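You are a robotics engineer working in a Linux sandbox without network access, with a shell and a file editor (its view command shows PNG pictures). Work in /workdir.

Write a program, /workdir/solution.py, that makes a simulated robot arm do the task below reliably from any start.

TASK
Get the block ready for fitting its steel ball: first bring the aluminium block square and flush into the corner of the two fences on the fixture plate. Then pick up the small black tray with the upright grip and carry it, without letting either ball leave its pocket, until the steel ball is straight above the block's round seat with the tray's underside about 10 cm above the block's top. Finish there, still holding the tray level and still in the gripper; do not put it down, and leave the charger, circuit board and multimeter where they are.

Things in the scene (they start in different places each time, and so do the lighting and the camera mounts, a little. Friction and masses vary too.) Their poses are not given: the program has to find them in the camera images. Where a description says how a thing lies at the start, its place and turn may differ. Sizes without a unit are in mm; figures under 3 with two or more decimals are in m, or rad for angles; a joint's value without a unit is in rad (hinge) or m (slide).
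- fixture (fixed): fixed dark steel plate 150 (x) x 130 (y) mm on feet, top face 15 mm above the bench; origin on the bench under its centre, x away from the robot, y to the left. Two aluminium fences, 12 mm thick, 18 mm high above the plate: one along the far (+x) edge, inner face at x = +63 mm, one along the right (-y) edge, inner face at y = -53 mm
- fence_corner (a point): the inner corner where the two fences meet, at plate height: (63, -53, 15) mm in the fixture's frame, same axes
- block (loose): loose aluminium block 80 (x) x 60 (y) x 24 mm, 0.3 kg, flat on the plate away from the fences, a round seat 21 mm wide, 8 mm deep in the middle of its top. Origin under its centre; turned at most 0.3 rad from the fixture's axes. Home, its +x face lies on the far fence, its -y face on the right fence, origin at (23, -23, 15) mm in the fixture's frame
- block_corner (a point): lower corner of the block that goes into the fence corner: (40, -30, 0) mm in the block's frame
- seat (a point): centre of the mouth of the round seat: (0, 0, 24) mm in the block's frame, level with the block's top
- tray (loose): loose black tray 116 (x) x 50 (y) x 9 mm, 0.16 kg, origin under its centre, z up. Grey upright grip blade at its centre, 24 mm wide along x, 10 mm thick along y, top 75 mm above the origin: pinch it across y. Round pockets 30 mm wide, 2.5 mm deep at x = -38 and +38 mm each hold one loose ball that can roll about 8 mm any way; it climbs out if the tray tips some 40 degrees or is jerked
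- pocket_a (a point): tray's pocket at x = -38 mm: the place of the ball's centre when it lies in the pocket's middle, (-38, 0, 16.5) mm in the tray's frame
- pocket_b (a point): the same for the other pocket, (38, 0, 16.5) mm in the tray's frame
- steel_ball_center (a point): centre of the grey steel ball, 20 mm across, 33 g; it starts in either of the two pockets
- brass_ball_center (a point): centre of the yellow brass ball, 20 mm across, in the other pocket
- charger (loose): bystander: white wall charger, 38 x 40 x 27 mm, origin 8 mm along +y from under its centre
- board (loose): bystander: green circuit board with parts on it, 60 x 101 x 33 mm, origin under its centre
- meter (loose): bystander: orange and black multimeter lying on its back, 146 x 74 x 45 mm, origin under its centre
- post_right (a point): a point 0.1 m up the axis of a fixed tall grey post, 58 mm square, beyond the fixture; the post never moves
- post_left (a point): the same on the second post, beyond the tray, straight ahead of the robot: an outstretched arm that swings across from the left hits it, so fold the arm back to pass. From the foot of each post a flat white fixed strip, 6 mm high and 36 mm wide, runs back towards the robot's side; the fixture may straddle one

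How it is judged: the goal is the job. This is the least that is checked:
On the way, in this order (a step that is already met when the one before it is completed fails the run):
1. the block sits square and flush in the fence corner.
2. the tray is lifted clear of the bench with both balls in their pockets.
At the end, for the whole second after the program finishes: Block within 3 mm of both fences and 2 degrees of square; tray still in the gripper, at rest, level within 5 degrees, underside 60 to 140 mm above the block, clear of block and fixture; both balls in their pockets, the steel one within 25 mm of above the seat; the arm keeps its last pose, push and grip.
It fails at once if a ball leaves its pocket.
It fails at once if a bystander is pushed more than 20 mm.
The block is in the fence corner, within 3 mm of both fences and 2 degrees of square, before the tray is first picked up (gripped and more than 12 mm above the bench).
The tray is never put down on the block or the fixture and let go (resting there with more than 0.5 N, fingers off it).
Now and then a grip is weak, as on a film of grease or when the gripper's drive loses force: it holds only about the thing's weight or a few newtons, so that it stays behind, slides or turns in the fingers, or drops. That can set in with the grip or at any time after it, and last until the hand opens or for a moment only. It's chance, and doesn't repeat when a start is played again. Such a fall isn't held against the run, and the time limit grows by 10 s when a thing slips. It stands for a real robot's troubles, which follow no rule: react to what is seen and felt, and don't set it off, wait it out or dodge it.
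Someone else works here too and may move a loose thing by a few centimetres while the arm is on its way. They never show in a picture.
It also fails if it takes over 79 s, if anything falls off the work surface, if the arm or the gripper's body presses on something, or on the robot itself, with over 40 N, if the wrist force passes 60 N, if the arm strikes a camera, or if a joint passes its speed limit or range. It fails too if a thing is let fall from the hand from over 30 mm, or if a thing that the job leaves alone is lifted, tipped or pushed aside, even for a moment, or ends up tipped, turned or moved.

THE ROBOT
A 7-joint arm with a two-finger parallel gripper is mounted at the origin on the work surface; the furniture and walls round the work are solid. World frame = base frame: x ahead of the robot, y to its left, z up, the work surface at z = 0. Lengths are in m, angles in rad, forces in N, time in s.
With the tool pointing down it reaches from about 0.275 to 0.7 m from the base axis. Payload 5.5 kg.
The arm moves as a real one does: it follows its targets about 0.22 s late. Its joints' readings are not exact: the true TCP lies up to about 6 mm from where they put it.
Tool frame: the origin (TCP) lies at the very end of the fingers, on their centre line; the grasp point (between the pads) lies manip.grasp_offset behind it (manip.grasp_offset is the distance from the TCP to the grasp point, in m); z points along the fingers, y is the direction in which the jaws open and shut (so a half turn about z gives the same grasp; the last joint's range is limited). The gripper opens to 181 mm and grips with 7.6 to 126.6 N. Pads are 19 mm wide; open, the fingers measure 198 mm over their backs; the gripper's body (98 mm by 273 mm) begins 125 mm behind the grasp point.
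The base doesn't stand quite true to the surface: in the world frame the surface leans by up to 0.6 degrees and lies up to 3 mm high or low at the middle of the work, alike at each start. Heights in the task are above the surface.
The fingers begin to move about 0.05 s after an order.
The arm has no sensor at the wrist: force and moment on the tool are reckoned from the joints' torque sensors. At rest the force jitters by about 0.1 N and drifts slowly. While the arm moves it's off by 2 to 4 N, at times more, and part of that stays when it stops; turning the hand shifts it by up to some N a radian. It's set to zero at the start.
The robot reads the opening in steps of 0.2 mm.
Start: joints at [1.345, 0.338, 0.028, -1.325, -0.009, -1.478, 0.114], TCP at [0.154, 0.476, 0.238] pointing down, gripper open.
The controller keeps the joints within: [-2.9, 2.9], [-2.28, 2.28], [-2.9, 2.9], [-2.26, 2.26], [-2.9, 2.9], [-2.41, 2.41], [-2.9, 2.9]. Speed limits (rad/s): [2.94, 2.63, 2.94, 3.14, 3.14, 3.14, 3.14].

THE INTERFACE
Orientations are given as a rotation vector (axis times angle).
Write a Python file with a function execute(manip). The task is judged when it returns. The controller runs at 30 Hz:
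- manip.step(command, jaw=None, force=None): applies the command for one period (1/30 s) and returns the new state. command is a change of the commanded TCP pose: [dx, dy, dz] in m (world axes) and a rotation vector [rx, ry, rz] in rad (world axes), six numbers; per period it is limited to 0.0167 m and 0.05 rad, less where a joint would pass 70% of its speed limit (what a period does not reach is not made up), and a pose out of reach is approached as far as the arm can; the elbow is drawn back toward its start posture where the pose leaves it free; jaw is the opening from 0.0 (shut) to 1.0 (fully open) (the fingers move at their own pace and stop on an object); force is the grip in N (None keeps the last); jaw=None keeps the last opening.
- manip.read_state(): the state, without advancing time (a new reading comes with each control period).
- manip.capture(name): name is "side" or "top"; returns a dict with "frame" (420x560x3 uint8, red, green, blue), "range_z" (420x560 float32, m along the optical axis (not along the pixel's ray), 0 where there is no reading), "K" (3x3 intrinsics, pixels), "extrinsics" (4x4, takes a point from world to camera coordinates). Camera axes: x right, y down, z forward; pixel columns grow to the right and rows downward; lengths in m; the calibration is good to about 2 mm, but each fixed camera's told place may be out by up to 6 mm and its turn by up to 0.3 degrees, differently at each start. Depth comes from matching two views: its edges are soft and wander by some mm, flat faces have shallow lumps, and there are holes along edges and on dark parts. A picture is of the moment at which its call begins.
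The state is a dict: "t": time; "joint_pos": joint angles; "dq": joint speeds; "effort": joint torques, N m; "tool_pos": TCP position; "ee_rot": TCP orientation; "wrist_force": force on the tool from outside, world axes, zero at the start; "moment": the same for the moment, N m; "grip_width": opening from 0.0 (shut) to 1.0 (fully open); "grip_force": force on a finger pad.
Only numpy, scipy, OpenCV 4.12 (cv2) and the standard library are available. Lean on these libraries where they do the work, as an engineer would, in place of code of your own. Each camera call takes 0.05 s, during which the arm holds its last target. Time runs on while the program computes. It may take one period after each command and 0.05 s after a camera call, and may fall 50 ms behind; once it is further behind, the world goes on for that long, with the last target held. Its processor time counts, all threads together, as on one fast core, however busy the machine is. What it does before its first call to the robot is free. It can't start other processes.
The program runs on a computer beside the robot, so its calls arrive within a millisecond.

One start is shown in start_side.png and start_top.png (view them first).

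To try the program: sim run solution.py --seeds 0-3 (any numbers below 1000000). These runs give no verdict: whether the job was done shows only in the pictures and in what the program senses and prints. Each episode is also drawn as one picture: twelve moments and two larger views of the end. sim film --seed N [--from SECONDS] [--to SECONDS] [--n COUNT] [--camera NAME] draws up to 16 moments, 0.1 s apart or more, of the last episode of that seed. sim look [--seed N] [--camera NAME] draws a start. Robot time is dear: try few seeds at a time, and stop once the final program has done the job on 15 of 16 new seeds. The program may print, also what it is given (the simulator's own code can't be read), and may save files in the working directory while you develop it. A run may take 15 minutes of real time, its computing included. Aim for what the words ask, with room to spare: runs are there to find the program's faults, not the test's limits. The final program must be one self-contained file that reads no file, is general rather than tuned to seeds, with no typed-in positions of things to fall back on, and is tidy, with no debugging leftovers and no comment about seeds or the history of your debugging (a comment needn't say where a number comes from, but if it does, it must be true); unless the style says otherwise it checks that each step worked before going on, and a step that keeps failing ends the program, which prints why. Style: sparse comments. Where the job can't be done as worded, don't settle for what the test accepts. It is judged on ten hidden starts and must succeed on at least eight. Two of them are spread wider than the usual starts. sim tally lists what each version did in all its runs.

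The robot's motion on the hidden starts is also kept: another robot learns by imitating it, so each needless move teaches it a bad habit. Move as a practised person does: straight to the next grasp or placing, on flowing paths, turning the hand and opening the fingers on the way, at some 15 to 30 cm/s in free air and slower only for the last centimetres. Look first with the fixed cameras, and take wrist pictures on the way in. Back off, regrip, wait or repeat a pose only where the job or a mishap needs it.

View /workdir/start_side.png

View /workdir/start_top.png

```bash
cd /workdir; ls -la; sim --help; sim run --help; sim look --help; sim film --help; nproc; python3 -c "import matplotlib; print(matplotlib.__version__)"
```

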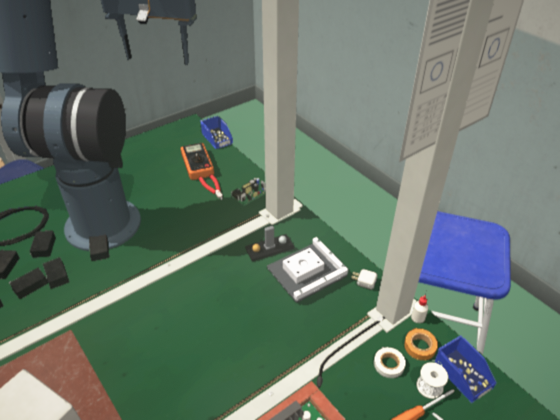

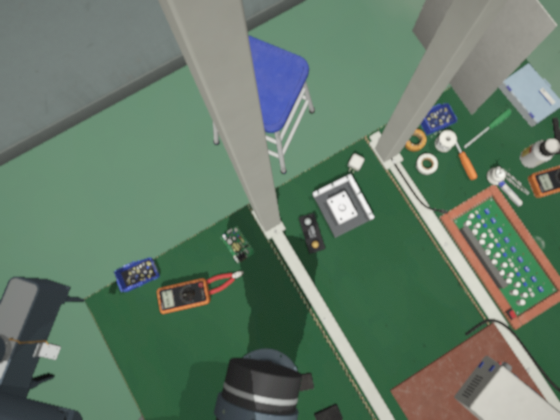

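```text
total 532
drwxr-xr-x  3 agent agent   4096 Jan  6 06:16 .
drwxr-xr-x 23 root  root    4096 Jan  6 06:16 ..
drwxr-xr-x  2 agent agent   4096 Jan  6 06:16 pics
-rw-r--r--  1 agent agent 261588 Jan  1  1970 start_side.png
-rw-r--r--  1 agent agent 268656 Jan  1  1970 start_top.png
usage: sim [-h] {run,look,film,tally} ...

positional arguments:
  {run,look,film,tally}

options:
  -h, --help            show this help message and exit
usage: sim run [-h] [--seeds SEEDS] [--film] program

positional arguments:
  program

options:
  -h, --help     show this help message and exit
  --seeds SEEDS
  --film
usage: sim look [-h] [--seed SEED] [--camera CAMERA]

options:
  -h, --help       show this help message and exit
  --seed SEED
  --camera CAMERA
usage: sim film [-h] [--seed SEED] [--from START] [--to STOP] [--n N]
                [--camera CAMERA]

options:
  -h, --help       show this help message and exit
  --seed SEED
  --from START
  --to STOP
  --n N
  --camera CAMERA
4
Traceback (most recent call last):
  File "<string>", line 1, in <module>
    import matplotlib; print(matplotlib.__version__)
    ^^^^^^^^^^^^^^^^^
ModuleNotFoundError: No module named 'matplotlib'
```

```bash
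cd /workdir; mkdir -p dev; cat > dev/cap.py <<'E'
import numpy as np, pickle, time
def execute(manip):
    s=manip.read_state()
    print(s, manip.grasp_offset, [a for a in dir(manip) if not a.startswith('_')])
    d={'state':s}
    for n in ('side','top'):
        d[n]=[manip.capture(n) for _ in range(3)]
        c=d[n][0]; print(c['K'], np.linalg.inv(c['extrinsics']))
    pickle.dump(d,open('/workdir/dev/cap_%d.pkl'%(time.time()*1000),'wb'))
E
time sim run dev/cap.py --seeds 0-3; ls dev pics; sim tally
```

```text
seed 0: ran (1.6 s)
  peaks (forces smoothed over 0.04 s; joint_speed as a share of its limit): {'wrist_N': 0.03, 'joint_speed': 0.0}
  printed:
    {'t': 0.0, 'joint_pos': array([ 1.34480091,  0.33867361,  0.02808906, -1.32553842, -0.00920155,
           -1.47850336,  0.11410304]), 'dq': array([-1.59234248e-03, -6.14982065e-04, -1.17871136e-03, -2.24061376e-05,
            6.71505768e-04,  2.42738756e-03,  2.81071736e-04]), 'effort': array([-2.54809291e-01, -7.12572708e+01, -3.48685613e+00,  2.57167628e+01,
           -1.78401659e+00, -1.49790473e-02,  3.41698098e-02]), 'tool_pos': array([0.15371934, 0.47548477, 0.23805164]), 'ee_rot': array([ 2.53985358e+00,  1.84805336e+00, -1.33092488e-03]), 'wrist_force': array([0., 0., 0.]), 'moment': array([-0.00373872, -0.00241834, -0.00562362]), 'grip_force': 0.0, 'grip_width': 0.9995023224950231} 0.0115 ['IKError', 'capture', 'grasp_offset', 'read_state', 'step']
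    [[520.91569708   0.         280.5036665 ]
     [  0.         520.91569708 201.86129852]
     [  0.           0.           1.        ]] [[ 0.99028453 -0.10704088  0.08876256  0.34641529]
     [-0.13727579 -0.65072185  0.74680414 -1.07647766]
     [-0.02217884 -0.75173354 -0.65909391  0.96518767]
     [ 0.          0.          0.          1.        ]]
    [[456.34528818   0.         288.48804995]
     [  0.         456.34528818 214.90308284]
     [  0.           0.           1.        ]] [[ 2.60096279e-03 -9.84651294e-01  1.74513796e-01  2.55155916e-01]
     [-9.99995466e-01 -2.82588229e-03 -1.04036277e-03 -5.54768586e-02]
     [ 1.51755000e-03 -1.74510299e-01 -9.84654179e-01  1.38121650e+00]
     [ 0.00000000e+00  0.00000000e+00  0.00000000e+00  1.00000000e+00]]
seed 1: ran (1.6 s)
  peaks (forces smoothed over 0.04 s; joint_speed as a share of its limit): {'wrist_N': 0.03, 'joint_speed': 0.0}
  printed:
    {'t': 0.0, 'joint_pos': array([ 1.34480279,  0.33867533,  0.02808644, -1.3255403 , -0.00920102,
           -1.47849838,  0.11409932]), 'dq': array([-1.36819920e-03, -4.57383875e-05,  1.74567306e-03,  1.30361451e-03,
            8.63911870e-04,  1.26390894e-03,  7.20209277e-04]), 'effort': array([-2.49813049e-01, -7.12200940e+01, -3.46898390e+00,  2.57610176e+01,
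           -1.75089998e+00, -7.00558159e-04,  3.35877214e-02]), 'tool_pos': array([0.15371962, 0.47548566, 0.23805021]), 'ee_rot': array([ 2.53985129e+00,  1.84805771e+00, -1.32904577e-03]), 'wrist_force': array([0., 0., 0.]), 'moment': array([ 0.00554945, -0.01269688,  0.0037565 ]), 'grip_force': 0.0, 'grip_width': 0.9995023224950231} 0.0115 ['IKError', 'capture', 'grasp_offset', 'read_state', 'step']
    [[520.91569708   0.         280.5036665 ]
     [  0.         520.91569708 201.86129852]
     [  0.           0.           1.        ]] [[ 0.99322904 -0.08777409  0.07610381  0.36408696]
     [-0.11550776 -0.67615221  0.72765112 -1.07150407]
     [-0.01241115 -0.7315148  -0.6817126   0.98832612]
     [ 0.          0.          0.          1.        ]]
    [[456.34528818   0.         288.48804995]
     [  0.         456.34528818 214.90308284]
     [  0.           0.           1.        ]] [[-0.01908119 -0.98845776  0.1502903   0.25491484]
     [-0.99981334  0.01840839 -0.00586674 -0.06616396]
     [ 0.00303242 -0.15037419 -0.9886245   1.37672534]
     [ 0.          0.          0.          1.        ]]
seed 2: ran (1.6 s)
  peaks (forces smoothed over 0.04 s; joint_speed as a share of its limit): {'wrist_N': 0.03, 'joint_speed': 0.0}
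  printed:
    {'t': 0.0, 'joint_pos': array([ 1.34480533,  0.3386754 ,  0.02808765, -1.3255386 , -0.00920306,
           -1.47849687,  0.11410058]), 'dq': array([ 0.00089595,  0.00056583,  0.0010093 , -0.00113986,  0.00067469,
            0.00048181,  0.0002464 ]), 'effort': array([-2.55479974e-01, -7.12542181e+01, -3.52454754e+00,  2.57163573e+01,
           -1.77383161e+00, -1.24559120e-02, -6.04275842e-03]), 'tool_pos': array([0.15371909, 0.47548765, 0.23805085]), 'ee_rot': array([ 2.53984964e+00,  1.84806155e+00, -1.32365660e-03]), 'wrist_force': array([0., 0., 0.]), 'moment': array([ 0.00139761,  0.00729142, -0.00397118]), 'grip_force': 0.0, 'grip_width': 0.9995023224950231} 0.0115 ['IKError', 'capture', 'grasp_offset', 'read_state', 'step']
    [[520.91569708   0.         280.5036665 ]
     [  0.         520.91569708 201.86129852]
     [  0.           0.           1.        ]] [[ 0.99179061 -0.09482177  0.08579166  0.36914704]
     [-0.12686076 -0.64539704  0.75323901 -1.07655289]
     [-0.01605377 -0.75793898 -0.65212789  0.98338972]
     [ 0.          0.          0.          1.        ]]
    [[456.34528818   0.         288.48804995]
     [  0.         456.34528818 214.90308284]
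     [  0.           0.           1.        ]] [[-0.0290696  -0.98501663  0.16999174  0.2412982 ]
     [-0.99954064  0.03010333  0.00350626 -0.073711  ]
     [-0.00857104 -0.16981173 -0.98543925  1.40564118]
     [ 0.          0.          0.          1.        ]]
seed 3: ran (1.6 s)
  peaks (forces smoothed over 0.04 s; joint_speed as a share of its limit): {'wrist_N': 0.03, 'joint_speed': 0.0}
  printed:
    {'t': 0.0, 'joint_pos': array([ 1.3448035 ,  0.33867506,  0.02808577, -1.32553881, -0.00919848,
           -1.47849937,  0.11410117]), 'dq': array([ 9.58563288e-05,  8.68344066e-04, -2.11763999e-04, -7.82979309e-04,
           -6.79160819e-05, -8.32205411e-04,  4.65095575e-05]), 'effort': array([-2.17735850e-01, -7.12383423e+01, -3.50513795e+00,  2.56824055e+01,
           -1.77479814e+00,  9.12242559e-03,  4.13466749e-02]), 'tool_pos': array([0.15371853, 0.4754861 , 0.23805074]), 'ee_rot': array([ 2.53985493e+00,  1.84805644e+00, -1.33060135e-03]), 'wrist_force': array([0., 0., 0.]), 'moment': array([-0.0036934 , -0.00513449, -0.00785153]), 'grip_force': 0.0, 'grip_width': 0.9995023224950231} 0.0115 ['IKError', 'capture', 'grasp_offset', 'read_state', 'step']
    [[520.91569708   0.         280.5036665 ]
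     [  0.         520.91569708 201.86129852]
     [  0.           0.           1.        ]] [[ 0.99312195 -0.06322417  0.09854689  0.34608708]
     [-0.1156529  -0.66093344  0.7414792  -1.07900709]
     [ 0.01825353 -0.7477765  -0.66369956  0.98017323]
     [ 0.          0.          0.          1.        ]]
    [[456.34528818   0.         288.48804995]
     [  0.         456.34528818 214.90308284]
     [  0.           0.           1.        ]] [[-0.01237094 -0.98746084  0.15737869  0.25652879]
     [-0.99990833  0.01308297  0.00348917 -0.07413314]
     [-0.0055044  -0.1573211  -0.98753216  1.40049898]
     [ 0.          0.          0.          1.        ]]
4 run
dev:
cap.py
cap_1799216227183.pkl
cap_1799216227255.pkl
cap_1799216227388.pkl
cap_1799216227472.pkl

pics:
version 1, dev/cap.py: 4 runs, on seeds 0-3; peak wrist force 0 N, highest fall 0 mm, largest shift of a thing to be left alone 0 mm
The program as it stands hasn't run.

real	0m11.952s
user	0m0.029s
sys	0m0.008s
```

```bash
cd /workdir; cat > dev/v.py <<'E'
import numpy as np, pickle, glob, cv2
fs=sorted(glob.glob('/workdir/dev/cap_*.pkl'))
def cloud(c):
    z=c['range_z'];K=c['K'];T=np.linalg.inv(c['extrinsics'])
    v,u=np.mgrid[:z.shape[0],:z.shape[1]]
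    p=np.stack([(u-K[0,2])/K[0,0]*z,(v-K[1,2])/K[1,1]*z,z],-1)
    return p@T[:3,:3].T+T[:3,3], z>0
def proj(c,P):
    E=c['extrinsics'];q=P@E[:3,:3].T+E[:3,3];q=q@c['K'].T;return q[...,:2]/q[...,2:]
if __name__=='__main__':
  rows=[]
  for f in fs:
    d=pickle.load(open(f,'rb'));r=[]
    for n in('top','side'):
        c=d[n][0];P,ok=cloud(c)
        u,v=proj(c,np.array([.5,-.17,0.])).astype(int)
        h=cv2.applyColorMap(np.clip((P[...,2]+.01)/.09*255,0,255).astype(np.uint8),cv2.COLORMAP_TURBO);h[~ok]=0
        for im in (c['frame'][...,::-1],h):
            r.append(cv2.resize(im[v-75:v+75,u-75:u+75],None,fx=3,fy=3,interpolation=cv2.INTER_NEAREST))
    rows.append(np.hstack(r))
  cv2.imwrite('/workdir/dev/a.png',np.vstack(rows))
E
python3 dev/v.py; sim look --seed 5; sim look --seed 5 --camera x; ls pics
```

View /workdir/dev/a.png

```text
picture: /workdir/pics/look_1.png
look_1.png
refused: cameras: side, top
```

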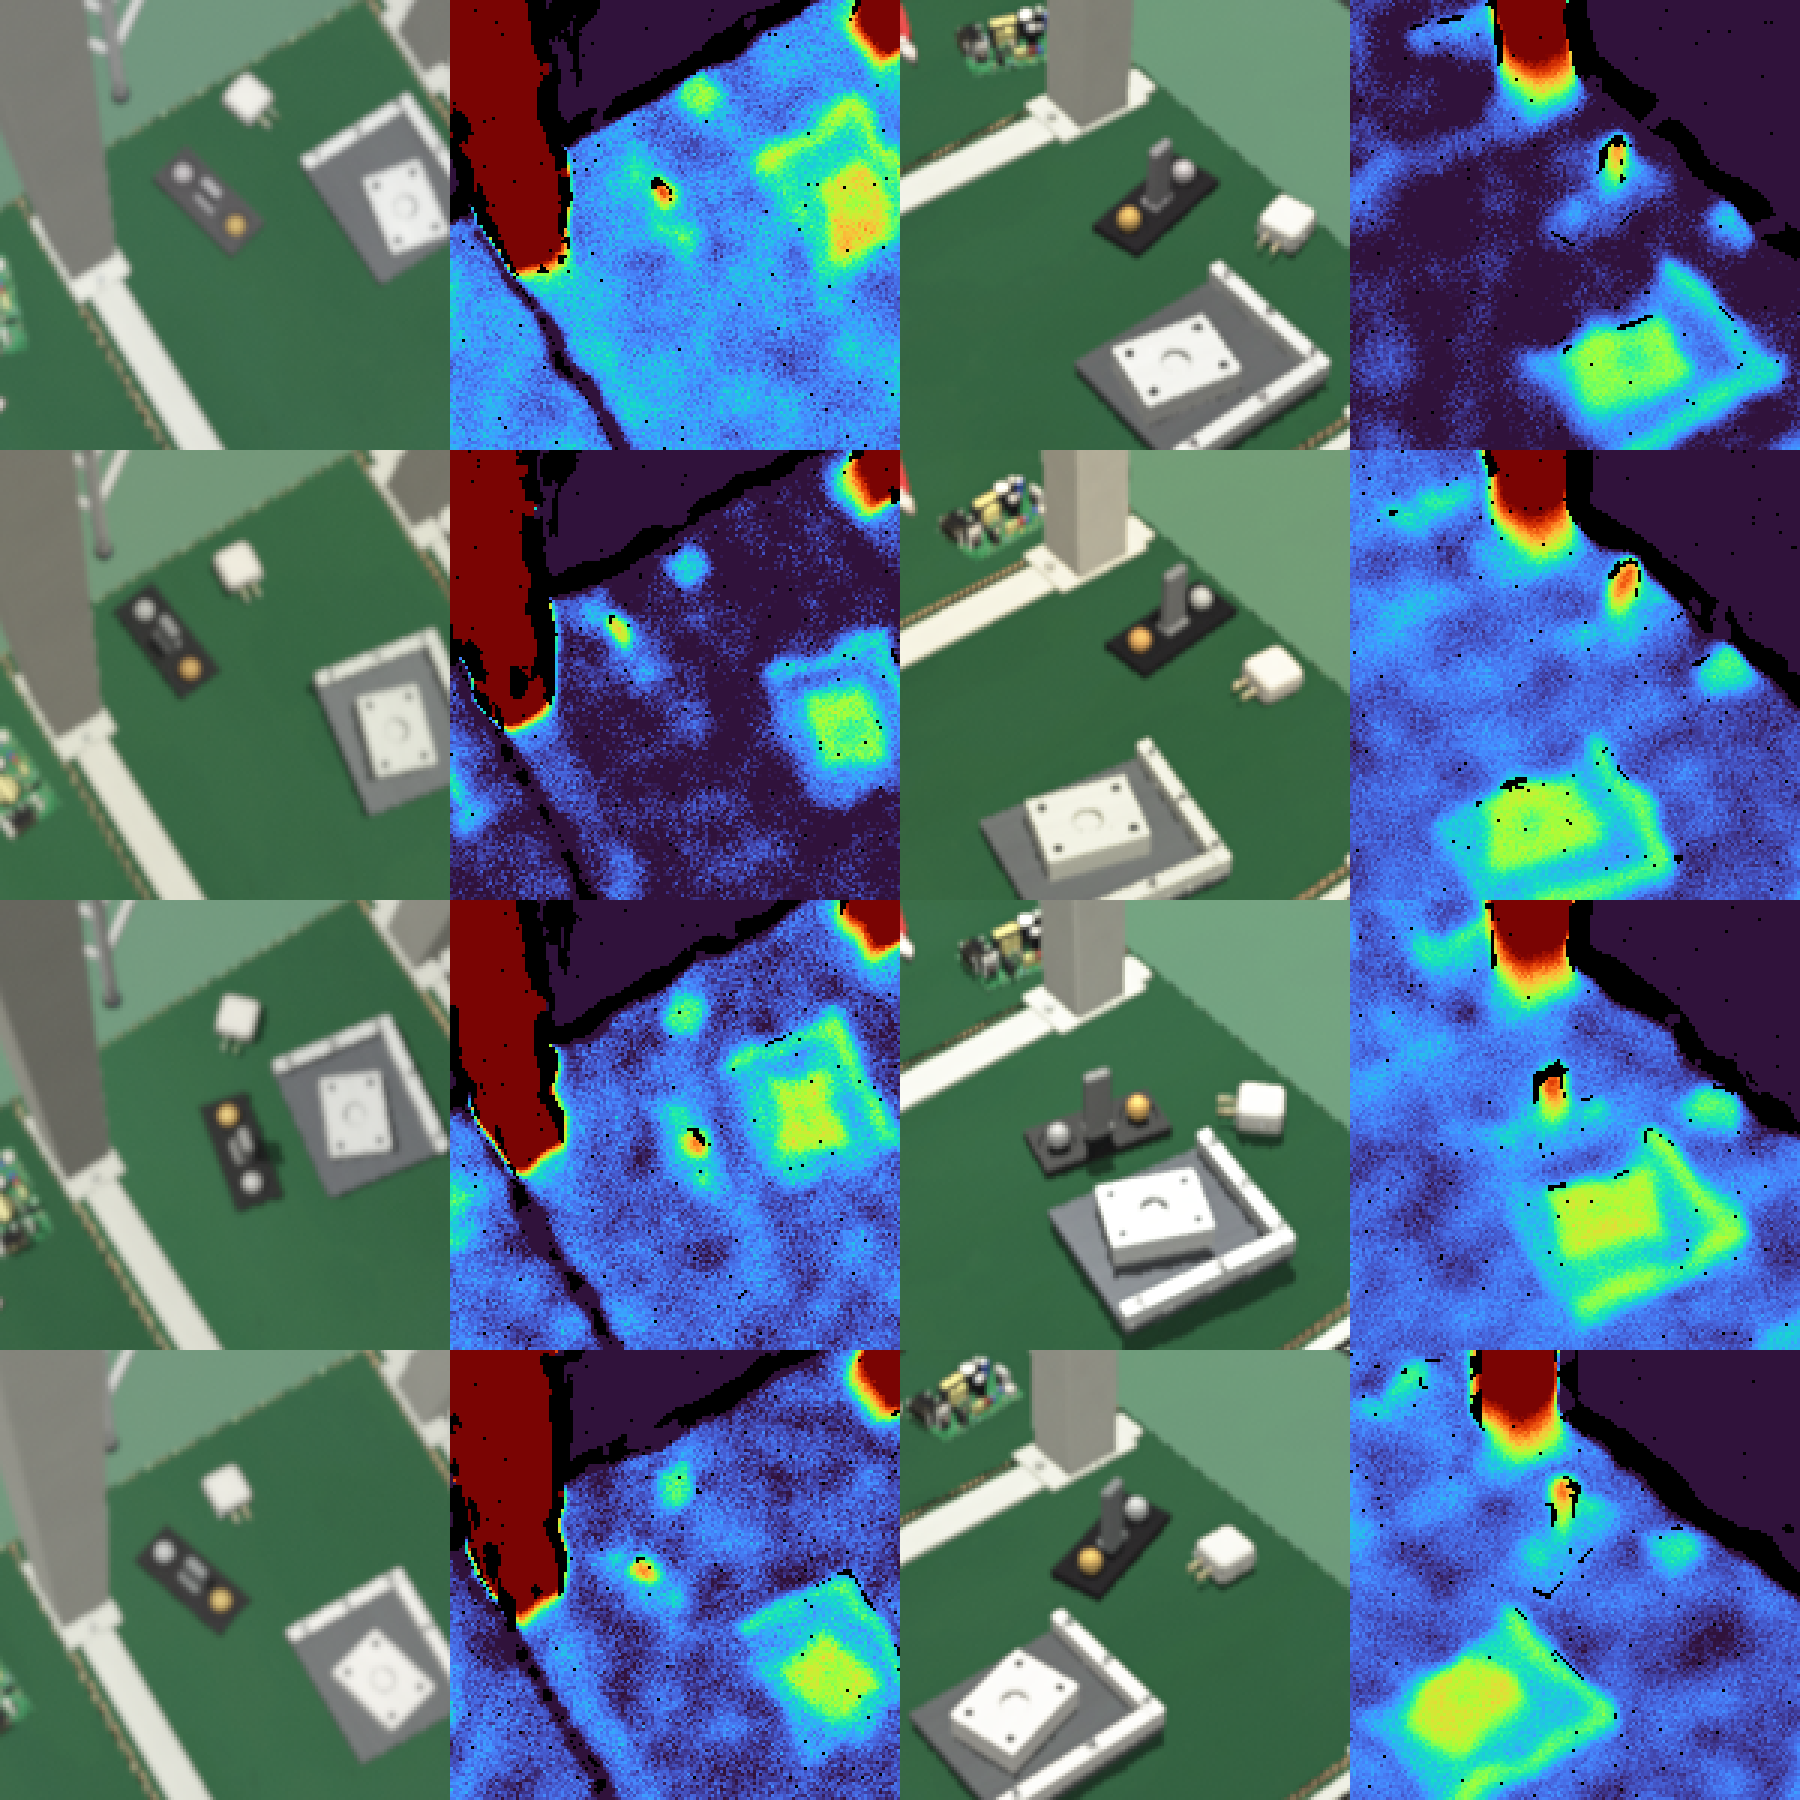

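```bash
cd /workdir; cat > dev/v2.py <<'E'
from v import *
rows=[]
d=pickle.load(open(fs[0],'rb'))
def ortho(c,z,x0=-.3,x1=.9,y0=-.7,y1=.7,res=.0015):
    X,Y=np.meshgrid(np.arange(x1,x0,-res),np.arange(y1,y0,-res),indexing='ij')
    uv=proj(c,np.stack([X,Y,0*X+z],-1)).astype(np.float32)
    im=cv2.remap(c['frame'][...,::-1].copy(),uv[...,0],uv[...,1],cv2.INTER_CUBIC)
    for x in np.arange(-.3,.9,.1):
        for y in np.arange(-.7,.7,.1):
            p=(int((y1-y)/res),int((x1-x)/res));cv2.circle(im,p,2,(0,0,255),-1)
            if abs(y)<.01: cv2.putText(im,'%.1f'%x,p,0,.4,(0,255,255))
            if abs(x)<.01: cv2.putText(im,'%.1f'%y,p,0,.4,(0,255,255))
    return im
cv2.imwrite('a.png',np.hstack([ortho(d['top'][0],0),ortho(d['side'][0],0)]))
for f in fs:
  d=pickle.load(open(f,'rb'))
  for n in ('top','side'):
    P,ok=cloud(d[n][0]);q=P[ok&(P[...,2]>.1)&(P[...,0]>.4)&(P[...,0]<.9)&(abs(P[...,1])<.7)]
    for m in (q[:,1]>-.1,q[:,1]<-.1):
        print(n,np.percentile(q[m],[2,50,98],axis=0).T.round(3).tolist())
  print(np.std([c['range_z'] for c in d['top']],0)[200:220,330:350].mean(), np.std([c['frame'] for c in d['top']],0)[200:220,330:350].mean())
E
cd dev; python3 v2.py; cd ..; for s in $(seq 10 33); do sim look --seed $s --camera top; done | tail -1; python3 -c "
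import cv2;print(cv2.imread('pics/look_1.png').shape,cv2.imread('pics/look_2.png').shape)"; ls pics
```

View /workdir/dev/a.png

```text
top [[0.448, 0.458, 0.501], [-0.047, -0.023, 0.015], [0.254, 0.985, 1.107]]
top [[0.622, 0.669, 0.787], [-0.46, -0.398, -0.352], [0.164, 0.638, 0.795]]
side [[0.457, 0.482, 0.529], [-0.043, -0.029, 0.183], [0.114, 0.397, 0.578]]
side [[0.628, 0.69, 0.796], [-0.446, -0.405, -0.344], [0.132, 0.571, 0.722]]
0.0040616733 0.414093816987314
top [[0.444, 0.456, 0.485], [-0.041, -0.016, 0.018], [0.293, 0.959, 1.082]]
top [[0.621, 0.666, 0.783], [-0.453, -0.395, -0.347], [0.175, 0.618, 0.778]]
side [[0.456, 0.481, 0.516], [-0.055, -0.041, 0.063], [0.114, 0.382, 0.568]]
side [[0.627, 0.688, 0.793], [-0.453, -0.413, -0.355], [0.129, 0.565, 0.712]]
0.011016027 0.4332476693920278
top [[0.451, 0.462, 0.486], [-0.045, -0.02, 0.015], [0.242, 0.969, 1.099]]
top [[0.626, 0.673, 0.788], [-0.459, -0.398, -0.35], [0.158, 0.632, 0.787]]
side [[0.454, 0.48, 0.517], [-0.044, -0.032, 0.077], [0.114, 0.412, 0.605]]
side [[0.627, 0.688, 0.791], [-0.447, -0.404, -0.349], [0.135, 0.578, 0.731]]
0.010705561 0.4269379276020362
top [[0.452, 0.463, 0.496], [-0.046, -0.019, 0.018], [0.273, 0.967, 1.09]]
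top [[0.625, 0.674, 0.793], [-0.46, -0.394, -0.353], [0.182, 0.636, 0.787]]
side [[0.45, 0.476, 0.514], [-0.047, -0.035, 0.029], [0.113, 0.389, 0.576]]
side [[0.625, 0.684, 0.789], [-0.451, -0.409, -0.354], [0.134, 0.556, 0.704]]
0.009240936 0.4136582213251296
picture: /workdir/pics/look_26.png
look_1.png
look_10.png
look_11.png
look_12.png
look_13.png
look_14.png
look_15.png
look_16.png
look_17.png
look_18.png
look_19.png
look_20.png
look_21.png
look_22.png
look_23.png
look_24.png
look_25.png
look_26.png
look_3.png
look_4.png
look_5.png
look_6.png
look_7.png
look_8.png
look_9.png
[ WARN:0@0.018] global loadsave.cpp:275 findDecoder imread_('pics/look_2.png'): can't open/read file: check file path/integrity
Traceback (most recent call last):
  File "<string>", line 2, in <module>
    import cv2;print(cv2.imread('pics/look_1.png').shape,cv2.imread('pics/look_2.png').shape)
                                                         ^^^^^^^^^^^^^^^^^^^^^^^^^^^^^^^^^^^
AttributeError: 'NoneType' object has no attribute 'shape'
```

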